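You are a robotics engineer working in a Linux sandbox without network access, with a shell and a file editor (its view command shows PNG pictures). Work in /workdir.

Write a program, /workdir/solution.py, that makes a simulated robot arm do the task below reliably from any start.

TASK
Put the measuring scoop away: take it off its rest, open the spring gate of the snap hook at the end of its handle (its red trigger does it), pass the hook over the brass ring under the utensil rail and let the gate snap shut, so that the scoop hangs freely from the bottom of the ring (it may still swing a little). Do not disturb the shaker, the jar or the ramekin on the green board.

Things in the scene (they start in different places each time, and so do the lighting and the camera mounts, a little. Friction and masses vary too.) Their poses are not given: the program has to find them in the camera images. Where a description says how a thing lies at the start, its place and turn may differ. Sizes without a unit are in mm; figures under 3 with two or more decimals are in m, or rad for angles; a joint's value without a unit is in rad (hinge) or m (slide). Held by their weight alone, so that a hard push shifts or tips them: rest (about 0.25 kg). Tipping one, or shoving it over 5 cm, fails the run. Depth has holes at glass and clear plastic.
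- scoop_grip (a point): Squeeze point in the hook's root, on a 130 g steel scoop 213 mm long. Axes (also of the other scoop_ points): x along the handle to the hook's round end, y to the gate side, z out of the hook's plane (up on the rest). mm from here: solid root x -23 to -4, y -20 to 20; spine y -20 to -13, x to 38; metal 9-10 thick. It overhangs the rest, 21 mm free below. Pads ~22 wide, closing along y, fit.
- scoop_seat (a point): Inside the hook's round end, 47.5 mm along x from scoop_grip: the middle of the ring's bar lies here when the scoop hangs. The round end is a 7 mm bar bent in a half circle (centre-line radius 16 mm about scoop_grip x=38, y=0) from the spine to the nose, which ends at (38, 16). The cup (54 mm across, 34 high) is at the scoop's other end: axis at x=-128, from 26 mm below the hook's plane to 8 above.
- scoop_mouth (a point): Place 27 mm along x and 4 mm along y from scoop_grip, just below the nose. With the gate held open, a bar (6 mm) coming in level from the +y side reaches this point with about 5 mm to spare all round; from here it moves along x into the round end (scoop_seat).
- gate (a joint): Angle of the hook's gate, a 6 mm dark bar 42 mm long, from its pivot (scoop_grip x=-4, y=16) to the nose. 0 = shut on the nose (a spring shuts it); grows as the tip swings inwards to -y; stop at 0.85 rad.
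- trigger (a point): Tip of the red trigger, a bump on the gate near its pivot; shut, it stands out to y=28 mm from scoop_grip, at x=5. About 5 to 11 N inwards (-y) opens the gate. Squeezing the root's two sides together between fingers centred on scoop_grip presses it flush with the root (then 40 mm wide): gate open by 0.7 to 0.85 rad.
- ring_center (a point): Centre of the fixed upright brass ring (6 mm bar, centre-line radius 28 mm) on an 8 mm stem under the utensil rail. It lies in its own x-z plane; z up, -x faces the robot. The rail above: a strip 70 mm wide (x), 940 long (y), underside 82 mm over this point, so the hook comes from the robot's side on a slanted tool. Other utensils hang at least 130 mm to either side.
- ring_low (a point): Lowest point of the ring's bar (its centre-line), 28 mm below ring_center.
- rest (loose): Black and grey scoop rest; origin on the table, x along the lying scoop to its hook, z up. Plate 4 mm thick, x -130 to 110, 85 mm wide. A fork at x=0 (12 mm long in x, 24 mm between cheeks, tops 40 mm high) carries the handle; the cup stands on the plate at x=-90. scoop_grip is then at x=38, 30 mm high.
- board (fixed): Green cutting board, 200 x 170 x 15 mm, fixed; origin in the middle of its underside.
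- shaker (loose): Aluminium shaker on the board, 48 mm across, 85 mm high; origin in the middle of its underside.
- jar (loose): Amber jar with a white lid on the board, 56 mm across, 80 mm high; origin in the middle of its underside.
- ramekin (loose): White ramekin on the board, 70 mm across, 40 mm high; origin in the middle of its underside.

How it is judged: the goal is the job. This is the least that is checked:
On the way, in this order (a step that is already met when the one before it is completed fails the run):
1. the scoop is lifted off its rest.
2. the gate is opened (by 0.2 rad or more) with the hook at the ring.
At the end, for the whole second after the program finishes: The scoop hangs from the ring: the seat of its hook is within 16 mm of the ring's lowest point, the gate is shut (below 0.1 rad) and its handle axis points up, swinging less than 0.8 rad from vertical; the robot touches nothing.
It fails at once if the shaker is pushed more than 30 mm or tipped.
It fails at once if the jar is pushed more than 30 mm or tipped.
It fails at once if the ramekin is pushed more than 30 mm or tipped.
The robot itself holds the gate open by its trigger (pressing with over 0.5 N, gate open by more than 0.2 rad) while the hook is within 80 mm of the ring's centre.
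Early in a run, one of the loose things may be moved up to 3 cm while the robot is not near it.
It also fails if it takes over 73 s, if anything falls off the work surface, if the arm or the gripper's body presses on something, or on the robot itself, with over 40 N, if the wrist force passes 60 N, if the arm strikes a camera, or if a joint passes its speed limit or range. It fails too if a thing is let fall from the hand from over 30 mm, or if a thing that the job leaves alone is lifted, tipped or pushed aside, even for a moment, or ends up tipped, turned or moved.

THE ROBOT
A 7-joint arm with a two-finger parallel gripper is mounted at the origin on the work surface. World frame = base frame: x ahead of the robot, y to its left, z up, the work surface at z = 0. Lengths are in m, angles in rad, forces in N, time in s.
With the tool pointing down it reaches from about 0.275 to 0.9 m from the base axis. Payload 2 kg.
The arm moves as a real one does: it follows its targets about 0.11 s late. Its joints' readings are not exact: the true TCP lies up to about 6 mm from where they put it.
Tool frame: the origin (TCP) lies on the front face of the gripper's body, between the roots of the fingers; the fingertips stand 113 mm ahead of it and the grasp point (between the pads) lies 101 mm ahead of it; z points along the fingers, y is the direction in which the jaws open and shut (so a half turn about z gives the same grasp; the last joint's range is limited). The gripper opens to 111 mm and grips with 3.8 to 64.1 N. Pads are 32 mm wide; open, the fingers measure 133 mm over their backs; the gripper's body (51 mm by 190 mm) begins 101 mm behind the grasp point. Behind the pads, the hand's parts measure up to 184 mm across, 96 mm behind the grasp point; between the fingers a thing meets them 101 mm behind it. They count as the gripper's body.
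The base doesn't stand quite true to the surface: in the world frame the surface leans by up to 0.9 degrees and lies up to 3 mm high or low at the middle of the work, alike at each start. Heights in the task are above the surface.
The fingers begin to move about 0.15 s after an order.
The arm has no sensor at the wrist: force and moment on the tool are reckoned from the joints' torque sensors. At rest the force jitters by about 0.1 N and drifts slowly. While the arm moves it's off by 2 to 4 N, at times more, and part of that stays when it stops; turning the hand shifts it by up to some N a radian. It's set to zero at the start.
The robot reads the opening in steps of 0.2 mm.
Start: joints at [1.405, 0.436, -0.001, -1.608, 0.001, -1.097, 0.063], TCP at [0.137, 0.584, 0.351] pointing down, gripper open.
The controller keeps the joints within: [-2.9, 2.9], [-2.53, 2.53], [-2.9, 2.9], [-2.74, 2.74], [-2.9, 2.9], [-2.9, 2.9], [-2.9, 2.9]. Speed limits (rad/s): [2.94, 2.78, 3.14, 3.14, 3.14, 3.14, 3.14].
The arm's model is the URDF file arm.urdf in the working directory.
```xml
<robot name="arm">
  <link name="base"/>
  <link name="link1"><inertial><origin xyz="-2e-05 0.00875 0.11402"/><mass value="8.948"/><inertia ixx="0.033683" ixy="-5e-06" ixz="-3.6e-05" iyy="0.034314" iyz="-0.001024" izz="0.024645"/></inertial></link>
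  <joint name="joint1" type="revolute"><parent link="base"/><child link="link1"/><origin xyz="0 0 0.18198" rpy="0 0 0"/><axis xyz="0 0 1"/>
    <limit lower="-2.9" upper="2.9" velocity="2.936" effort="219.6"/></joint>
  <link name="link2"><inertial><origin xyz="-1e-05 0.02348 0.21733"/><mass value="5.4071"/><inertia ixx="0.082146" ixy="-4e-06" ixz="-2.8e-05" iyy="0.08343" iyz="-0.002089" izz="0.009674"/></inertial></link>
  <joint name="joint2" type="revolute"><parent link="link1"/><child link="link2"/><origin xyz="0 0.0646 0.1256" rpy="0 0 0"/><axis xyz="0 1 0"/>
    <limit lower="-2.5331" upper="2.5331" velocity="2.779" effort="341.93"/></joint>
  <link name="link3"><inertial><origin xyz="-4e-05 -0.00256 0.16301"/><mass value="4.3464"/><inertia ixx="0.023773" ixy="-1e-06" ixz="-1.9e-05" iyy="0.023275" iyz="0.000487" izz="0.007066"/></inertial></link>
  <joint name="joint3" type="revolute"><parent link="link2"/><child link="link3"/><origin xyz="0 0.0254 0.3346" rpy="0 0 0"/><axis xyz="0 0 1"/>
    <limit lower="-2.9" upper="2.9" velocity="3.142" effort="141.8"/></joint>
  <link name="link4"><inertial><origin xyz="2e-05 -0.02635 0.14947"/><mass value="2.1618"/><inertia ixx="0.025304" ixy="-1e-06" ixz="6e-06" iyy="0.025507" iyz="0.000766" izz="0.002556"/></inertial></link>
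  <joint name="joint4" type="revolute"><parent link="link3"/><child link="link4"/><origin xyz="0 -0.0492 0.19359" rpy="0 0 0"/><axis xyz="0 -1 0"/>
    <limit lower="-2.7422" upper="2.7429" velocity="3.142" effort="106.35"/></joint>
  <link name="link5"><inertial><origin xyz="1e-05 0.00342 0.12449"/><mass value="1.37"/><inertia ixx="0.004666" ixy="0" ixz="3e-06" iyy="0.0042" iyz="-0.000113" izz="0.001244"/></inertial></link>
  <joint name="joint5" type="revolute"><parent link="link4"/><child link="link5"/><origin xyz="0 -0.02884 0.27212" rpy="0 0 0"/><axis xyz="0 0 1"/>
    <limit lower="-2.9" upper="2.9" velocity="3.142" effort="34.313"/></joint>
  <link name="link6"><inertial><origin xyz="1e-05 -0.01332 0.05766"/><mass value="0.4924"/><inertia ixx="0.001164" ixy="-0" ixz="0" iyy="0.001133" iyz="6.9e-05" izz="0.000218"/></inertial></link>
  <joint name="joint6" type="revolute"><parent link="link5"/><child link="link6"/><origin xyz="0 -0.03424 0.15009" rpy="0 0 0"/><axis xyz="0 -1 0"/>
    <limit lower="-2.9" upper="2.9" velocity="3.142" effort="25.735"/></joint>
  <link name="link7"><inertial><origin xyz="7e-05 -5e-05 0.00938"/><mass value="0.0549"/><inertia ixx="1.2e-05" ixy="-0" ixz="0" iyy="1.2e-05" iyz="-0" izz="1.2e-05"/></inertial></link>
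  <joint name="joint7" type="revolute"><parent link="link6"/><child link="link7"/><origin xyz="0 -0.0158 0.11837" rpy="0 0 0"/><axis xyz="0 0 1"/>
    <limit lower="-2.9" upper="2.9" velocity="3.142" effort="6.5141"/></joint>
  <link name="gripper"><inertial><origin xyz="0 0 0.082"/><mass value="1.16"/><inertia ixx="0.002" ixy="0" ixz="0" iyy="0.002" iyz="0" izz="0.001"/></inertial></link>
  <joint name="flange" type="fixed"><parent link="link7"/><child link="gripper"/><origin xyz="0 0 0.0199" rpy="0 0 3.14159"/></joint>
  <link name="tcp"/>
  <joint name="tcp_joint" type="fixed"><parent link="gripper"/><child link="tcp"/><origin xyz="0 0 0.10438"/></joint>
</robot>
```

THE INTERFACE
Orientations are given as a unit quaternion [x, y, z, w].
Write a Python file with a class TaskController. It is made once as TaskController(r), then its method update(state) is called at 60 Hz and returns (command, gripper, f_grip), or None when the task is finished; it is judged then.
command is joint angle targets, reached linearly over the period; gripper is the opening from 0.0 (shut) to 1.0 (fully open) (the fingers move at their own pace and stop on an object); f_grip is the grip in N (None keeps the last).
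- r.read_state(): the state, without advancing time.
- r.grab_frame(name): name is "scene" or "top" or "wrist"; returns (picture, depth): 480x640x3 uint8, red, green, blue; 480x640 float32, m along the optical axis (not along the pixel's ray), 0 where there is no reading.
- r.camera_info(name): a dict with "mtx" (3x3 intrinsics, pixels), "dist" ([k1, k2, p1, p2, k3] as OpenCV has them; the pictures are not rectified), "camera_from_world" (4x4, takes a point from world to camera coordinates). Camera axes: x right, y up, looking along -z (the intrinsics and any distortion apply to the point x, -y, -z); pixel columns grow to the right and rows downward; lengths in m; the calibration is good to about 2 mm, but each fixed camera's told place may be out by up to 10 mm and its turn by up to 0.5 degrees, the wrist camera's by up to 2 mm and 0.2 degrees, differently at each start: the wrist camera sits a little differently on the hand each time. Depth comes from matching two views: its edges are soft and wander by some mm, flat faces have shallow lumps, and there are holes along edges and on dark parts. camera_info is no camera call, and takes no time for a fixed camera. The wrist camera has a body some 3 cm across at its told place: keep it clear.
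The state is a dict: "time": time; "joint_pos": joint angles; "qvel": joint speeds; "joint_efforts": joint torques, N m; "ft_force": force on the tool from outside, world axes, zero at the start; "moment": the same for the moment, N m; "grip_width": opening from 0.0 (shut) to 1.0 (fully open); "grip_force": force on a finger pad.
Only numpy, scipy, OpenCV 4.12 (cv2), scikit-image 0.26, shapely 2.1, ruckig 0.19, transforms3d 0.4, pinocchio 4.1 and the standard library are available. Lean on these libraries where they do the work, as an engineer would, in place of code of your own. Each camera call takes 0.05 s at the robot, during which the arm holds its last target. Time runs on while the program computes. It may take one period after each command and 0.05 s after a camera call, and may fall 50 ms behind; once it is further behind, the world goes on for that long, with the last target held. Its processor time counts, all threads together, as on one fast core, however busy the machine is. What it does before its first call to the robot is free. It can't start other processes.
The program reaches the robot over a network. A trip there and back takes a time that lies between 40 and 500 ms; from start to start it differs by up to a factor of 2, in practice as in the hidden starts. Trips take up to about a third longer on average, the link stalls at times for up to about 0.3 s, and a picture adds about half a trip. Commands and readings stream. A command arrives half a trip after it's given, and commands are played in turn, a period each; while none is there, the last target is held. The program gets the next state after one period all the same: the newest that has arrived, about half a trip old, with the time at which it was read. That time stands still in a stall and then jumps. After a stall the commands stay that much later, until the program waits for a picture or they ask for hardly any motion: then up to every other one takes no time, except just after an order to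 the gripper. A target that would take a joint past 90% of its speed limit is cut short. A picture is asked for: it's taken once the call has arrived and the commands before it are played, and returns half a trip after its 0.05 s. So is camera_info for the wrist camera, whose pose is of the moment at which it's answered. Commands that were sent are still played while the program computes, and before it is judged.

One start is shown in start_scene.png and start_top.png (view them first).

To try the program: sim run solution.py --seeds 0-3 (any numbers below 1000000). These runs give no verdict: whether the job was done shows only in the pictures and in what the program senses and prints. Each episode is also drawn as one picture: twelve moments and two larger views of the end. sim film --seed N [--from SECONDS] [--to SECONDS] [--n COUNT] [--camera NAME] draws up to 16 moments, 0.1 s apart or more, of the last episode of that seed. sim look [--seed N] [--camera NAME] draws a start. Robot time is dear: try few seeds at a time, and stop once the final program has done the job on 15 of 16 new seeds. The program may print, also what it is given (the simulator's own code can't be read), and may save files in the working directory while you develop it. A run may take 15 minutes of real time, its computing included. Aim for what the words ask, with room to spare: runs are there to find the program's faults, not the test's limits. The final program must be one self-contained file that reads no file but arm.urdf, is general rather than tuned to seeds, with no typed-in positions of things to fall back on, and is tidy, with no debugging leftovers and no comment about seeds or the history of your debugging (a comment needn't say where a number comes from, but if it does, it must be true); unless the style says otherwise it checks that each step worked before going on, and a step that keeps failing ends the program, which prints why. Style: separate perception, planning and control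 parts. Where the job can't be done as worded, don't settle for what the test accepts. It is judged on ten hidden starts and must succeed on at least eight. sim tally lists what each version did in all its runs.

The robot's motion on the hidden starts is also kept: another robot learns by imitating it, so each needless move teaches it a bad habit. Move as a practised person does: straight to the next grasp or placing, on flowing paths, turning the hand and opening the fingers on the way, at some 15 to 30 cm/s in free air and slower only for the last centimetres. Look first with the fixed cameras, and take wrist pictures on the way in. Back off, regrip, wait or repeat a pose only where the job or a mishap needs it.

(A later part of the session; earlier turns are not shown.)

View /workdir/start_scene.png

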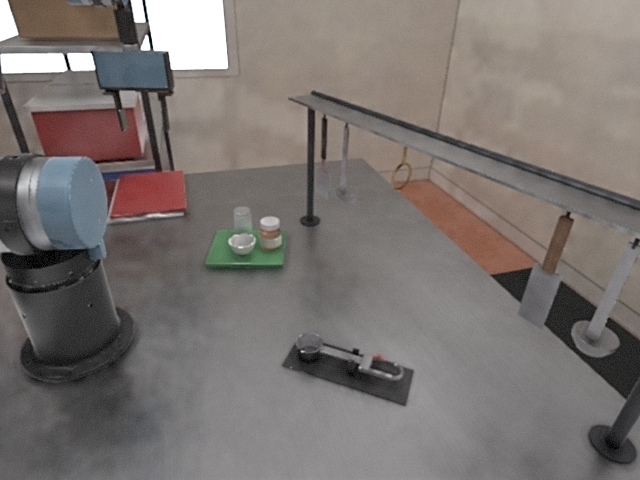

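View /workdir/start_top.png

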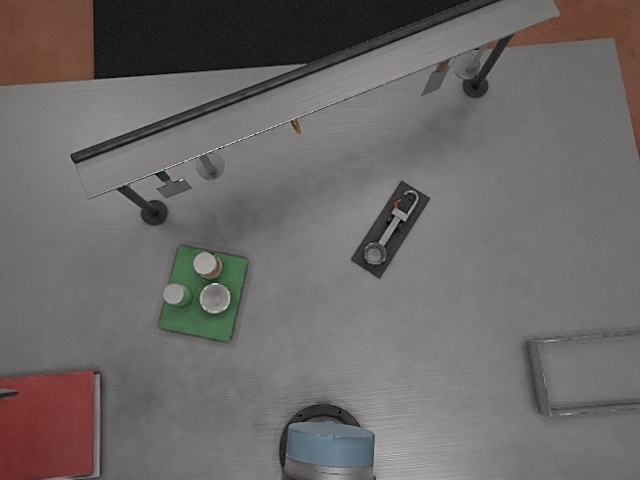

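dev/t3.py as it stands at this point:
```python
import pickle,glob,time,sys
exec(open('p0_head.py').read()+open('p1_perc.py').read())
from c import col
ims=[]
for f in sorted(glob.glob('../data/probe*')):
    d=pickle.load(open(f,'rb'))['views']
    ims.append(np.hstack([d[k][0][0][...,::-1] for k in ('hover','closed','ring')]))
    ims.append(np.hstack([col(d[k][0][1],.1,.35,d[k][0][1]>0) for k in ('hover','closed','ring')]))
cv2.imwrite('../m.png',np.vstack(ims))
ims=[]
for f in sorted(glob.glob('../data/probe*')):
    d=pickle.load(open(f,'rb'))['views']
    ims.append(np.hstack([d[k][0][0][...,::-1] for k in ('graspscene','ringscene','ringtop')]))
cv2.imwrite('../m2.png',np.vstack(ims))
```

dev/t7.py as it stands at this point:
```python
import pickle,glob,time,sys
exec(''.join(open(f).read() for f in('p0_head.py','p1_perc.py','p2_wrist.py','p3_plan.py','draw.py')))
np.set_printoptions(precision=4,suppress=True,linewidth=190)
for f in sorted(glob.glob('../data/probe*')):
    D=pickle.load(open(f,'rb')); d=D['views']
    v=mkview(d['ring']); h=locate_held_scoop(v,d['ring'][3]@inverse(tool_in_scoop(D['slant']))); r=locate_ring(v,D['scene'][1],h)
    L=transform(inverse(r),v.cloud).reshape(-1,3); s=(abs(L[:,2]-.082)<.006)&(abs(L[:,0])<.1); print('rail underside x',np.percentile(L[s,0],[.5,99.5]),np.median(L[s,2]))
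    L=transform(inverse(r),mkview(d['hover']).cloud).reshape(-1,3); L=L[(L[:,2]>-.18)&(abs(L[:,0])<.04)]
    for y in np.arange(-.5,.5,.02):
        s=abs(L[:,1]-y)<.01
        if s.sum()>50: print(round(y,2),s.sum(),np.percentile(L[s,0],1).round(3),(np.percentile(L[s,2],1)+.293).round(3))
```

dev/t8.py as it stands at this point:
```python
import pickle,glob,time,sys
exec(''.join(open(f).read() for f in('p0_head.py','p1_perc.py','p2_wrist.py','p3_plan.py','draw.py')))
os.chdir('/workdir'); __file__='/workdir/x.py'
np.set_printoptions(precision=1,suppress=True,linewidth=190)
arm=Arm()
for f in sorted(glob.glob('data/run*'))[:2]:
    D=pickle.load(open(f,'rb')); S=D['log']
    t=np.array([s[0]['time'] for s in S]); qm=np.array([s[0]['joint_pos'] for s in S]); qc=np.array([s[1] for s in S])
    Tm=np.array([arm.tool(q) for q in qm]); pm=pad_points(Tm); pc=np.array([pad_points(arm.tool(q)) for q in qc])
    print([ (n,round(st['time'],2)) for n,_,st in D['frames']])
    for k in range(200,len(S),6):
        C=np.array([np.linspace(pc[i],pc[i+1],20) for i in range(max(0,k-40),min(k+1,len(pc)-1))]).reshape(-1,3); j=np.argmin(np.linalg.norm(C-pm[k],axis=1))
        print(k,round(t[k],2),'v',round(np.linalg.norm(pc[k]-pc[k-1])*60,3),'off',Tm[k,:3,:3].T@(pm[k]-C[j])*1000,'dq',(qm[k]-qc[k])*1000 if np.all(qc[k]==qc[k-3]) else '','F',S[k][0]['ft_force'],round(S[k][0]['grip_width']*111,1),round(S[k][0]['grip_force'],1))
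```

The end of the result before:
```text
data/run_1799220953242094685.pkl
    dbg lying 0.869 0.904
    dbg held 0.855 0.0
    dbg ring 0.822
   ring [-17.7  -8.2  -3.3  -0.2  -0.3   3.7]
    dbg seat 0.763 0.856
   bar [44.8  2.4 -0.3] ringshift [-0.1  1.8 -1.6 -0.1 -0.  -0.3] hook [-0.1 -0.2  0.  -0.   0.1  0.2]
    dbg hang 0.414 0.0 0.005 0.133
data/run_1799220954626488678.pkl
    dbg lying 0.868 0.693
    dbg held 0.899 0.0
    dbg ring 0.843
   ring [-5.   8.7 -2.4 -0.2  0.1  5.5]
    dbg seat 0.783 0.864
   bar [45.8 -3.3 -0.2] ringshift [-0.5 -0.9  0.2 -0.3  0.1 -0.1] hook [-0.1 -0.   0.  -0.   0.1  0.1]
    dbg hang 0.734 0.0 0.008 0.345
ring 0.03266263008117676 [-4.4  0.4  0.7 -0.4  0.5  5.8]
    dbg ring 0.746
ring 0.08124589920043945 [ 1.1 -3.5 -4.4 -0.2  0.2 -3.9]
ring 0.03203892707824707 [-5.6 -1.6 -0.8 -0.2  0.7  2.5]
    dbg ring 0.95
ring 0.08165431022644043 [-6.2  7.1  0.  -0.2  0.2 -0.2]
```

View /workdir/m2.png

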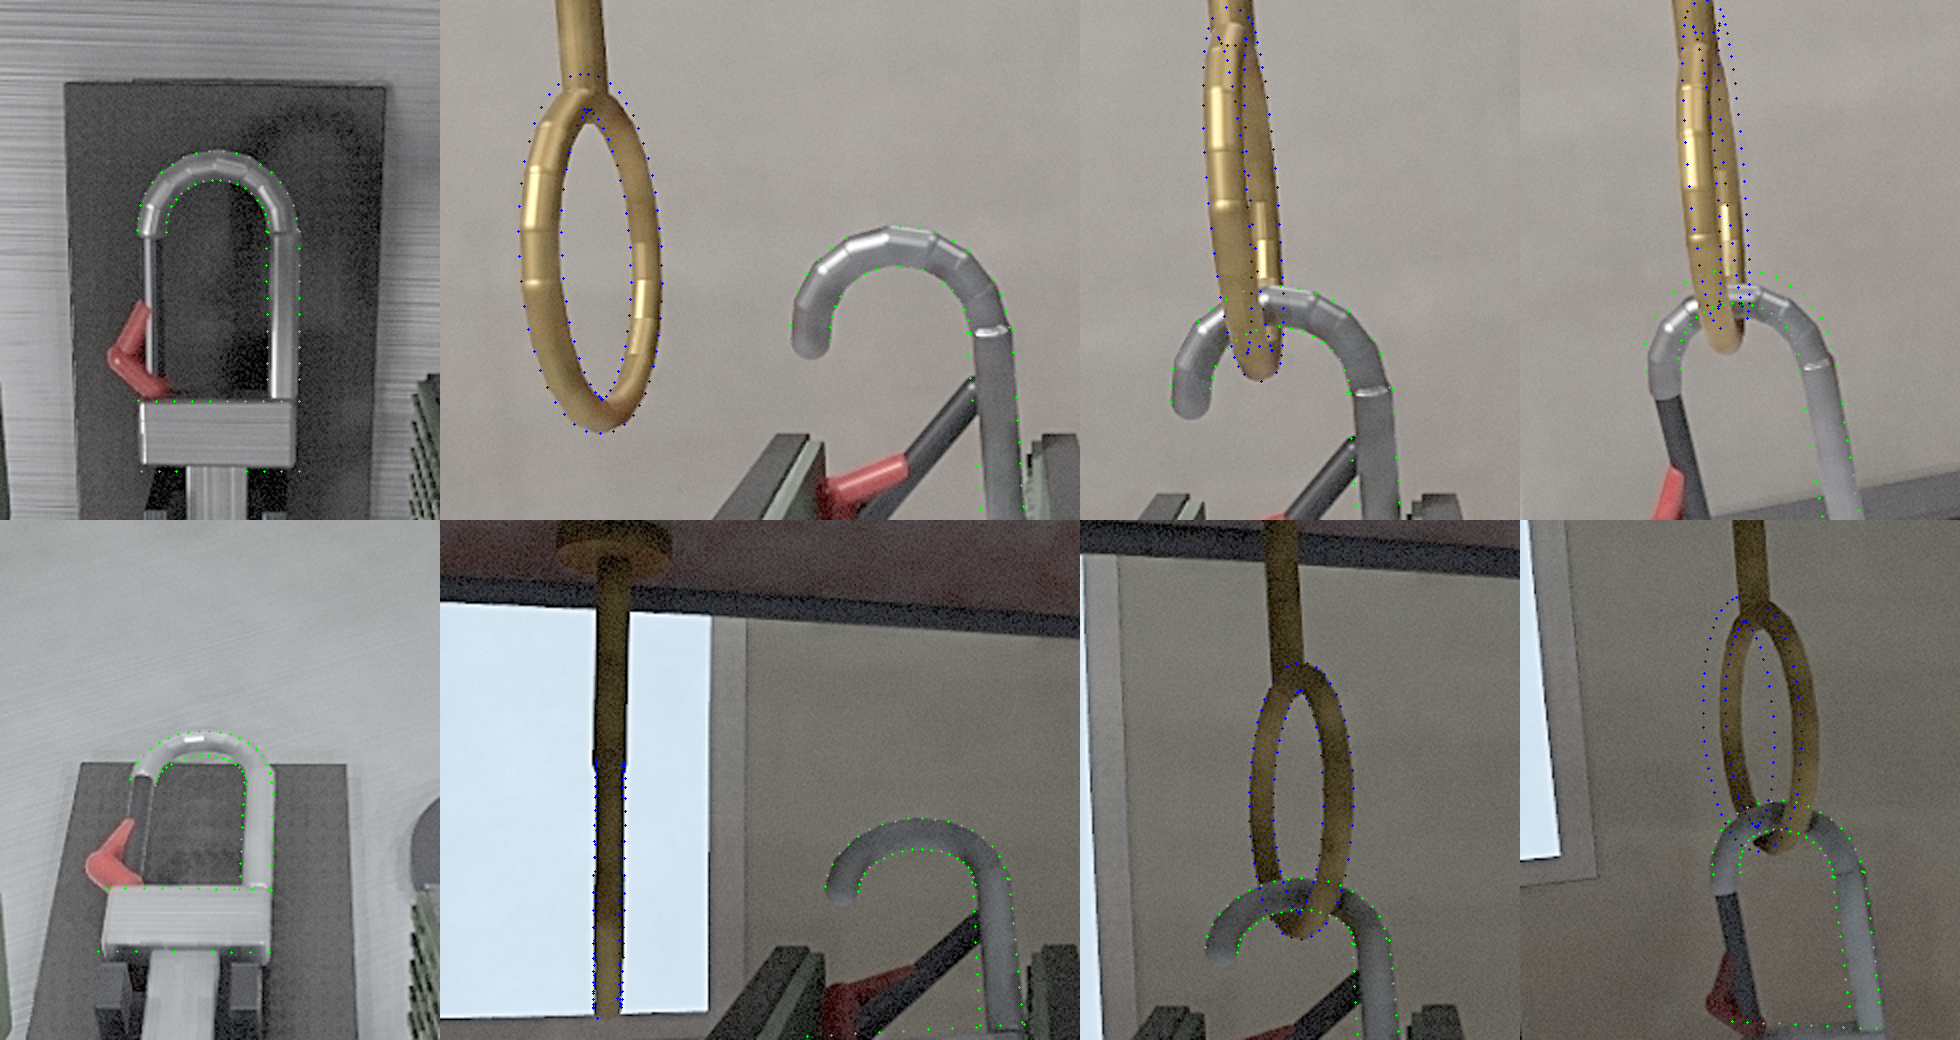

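```bash
cd /workdir/dev; cat > t9.py <<'E'
import pickle,glob,time,sys
exec(''.join(open(f).read() for f in('p0_head.py','p1_perc.py','p2_wrist.py','p3_plan.py','draw.py')))
os.chdir('/workdir'); __file__='/workdir/x.py'
np.set_printoptions(precision=1,suppress=True,linewidth=190)
arm=Arm(); DBG=lambda *a:0
items=[]
for f in sorted(glob.glob('data/probe*')):
    D=pickle.load(open(f,'rb')); d=D['views']; items.append((mkview(d['ring']),d['ring'][3],D['slant'],D['scene'][1],d['hover'][0][1],d['ring'][0][1]))
for f,sl in zip(sorted(glob.glob('data/run*')),(0,1.0)):
    D=pickle.load(open(f,'rb')); fr=D['frames']; I=D['infos']; s=survey(View(fr[0][1],Lens(I['top']),inverse(I['top']['camera_from_world'])))
    T=arm.tool(fr[2][2]['joint_pos']); items.append((View(fr[2][1],Lens(I['wrist']),T@D['mount']),T,sl,s.ring,fr[1][1][1],fr[2][1][1]))
ims=[]
for v,T,sl,rg,dh,dr in items:
    print('finger depth',[1000*np.median(dh[r-5:r+5,c-5:c+5]) for r,c in((340,160),(380,140),(450,320))])
    h=locate_held_scoop(v,T@inverse(tool_in_scoop(sl))); r=locate_ring(v,rg,h)
    for name,sh,p in(('hook',OPEN_HOOK,h),('ring',RING,r)):
        r2,share=fit_shape(v,np.array([[9.,9,9]]),sh,p,np.array([.03,.03,.03,.02,.02,.1]))
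        pts=points_near(v,p[:3,3],.06); L=transform(inverse(r2),pts); k=abs(sh.distance(L))<.01; pts=pts[k]
        ray=pts-v.camera[:3,3]; ray/=np.linalg.norm(ray,axis=1)[:,None]
        print(name,desc(p,r2),round(share,2),'range ratio',round(np.linalg.norm(r2[:3,3]-v.camera[:3,3])/np.linalg.norm(p[:3,3]-v.camera[:3,3]),3))
    im=overlay(v,None,r2,S=4,o=(60,90),size=(120,200)); ims.append(im)
cv2.imwrite('m.png',np.hstack(ims))
E
OMP_NUM_THREADS=1 python3 t9.py
```

View /workdir/m.png

```text
finger depth [np.float32(182.14813), np.float32(161.00005), np.float32(87.10356)]
hook [ 0.2 -0.3 -1.2  0.  -0.   0.7] 0.96 range ratio 1.006
ring [-1.9 -0.3 -0.  -0.1 -0.1  0. ] 0.75 range ratio 0.992
finger depth [np.float32(174.64343), np.float32(155.42406), np.float32(85.871735)]
hook [ 0.5 -0.5 -1.2  0.  -0.   1.1] 0.93 range ratio 1.006
ring [ 1.9  1.1  0.5 -0.1  0.2 -0.4] 0.99 range ratio 1.009
finger depth [np.float32(179.787), np.float32(159.65099), np.float32(320.81296)]
hook [-0.3 -0.5 -2.2  0.   0.   1.1] 0.85 range ratio 1.01
ring [ 7.2  2.4 -2.  -0.2  0.3 -1. ] 0.94 range ratio 1.039
finger depth [np.float32(181.31973), np.float32(159.07654), np.float32(88.48123)]
hook [ 2.3 -1.  -2.  -0.  -0.   1.7] 0.95 range ratio 1.014
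ring [-27.6   0.2   2.3  -0.3   0.    0. ] 0.87 range ratio 0.893
```

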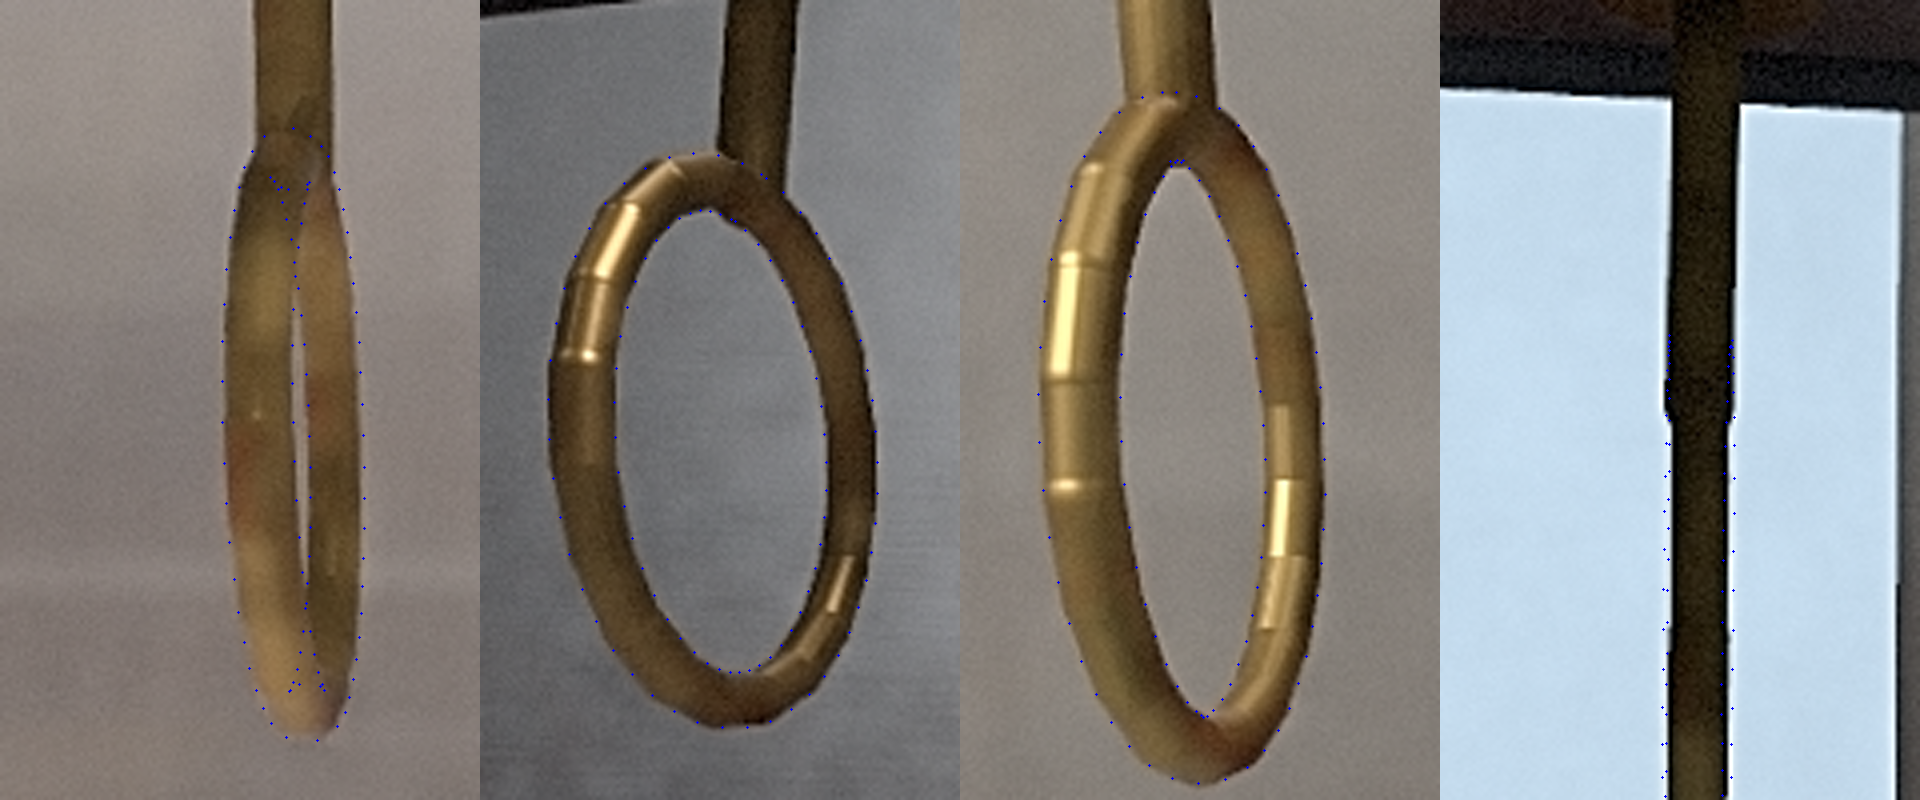

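```bash
cd /workdir/dev; cat >> t9.py <<'E'
ims=[]
for v,T,sl,rg,dh,dr in items:
    h=locate_held_scoop(v,T@inverse(tool_in_scoop(sl))); r=locate_ring(v,rg,h)
    r2,share=fit_shape(v,np.array([[9.,9,9]]),RING,r,np.array([.03 if sl<.9 else .001,.03,.03,.02,.02,.1]))
    L=transform(inverse(r2),points_near(v,r[:3,3],.06)); L=L[abs(L[:,1])<.012]
    im=np.full((800,500,3),255,np.uint8); 
    for p in L: cv2.circle(im,(int(250+p[0]*6000),int(450-p[2]*6000)),1,(0,0,255),-1)
    for rr in(.025,.031): cv2.circle(im,(250,450),int(rr*6000),(0,0,0))
    ims.append(im)
cv2.imwrite('m.png',np.hstack(ims))
E
OMP_NUM_THREADS=1 python3 t9.py >/dev/null
```

View /workdir/m.png

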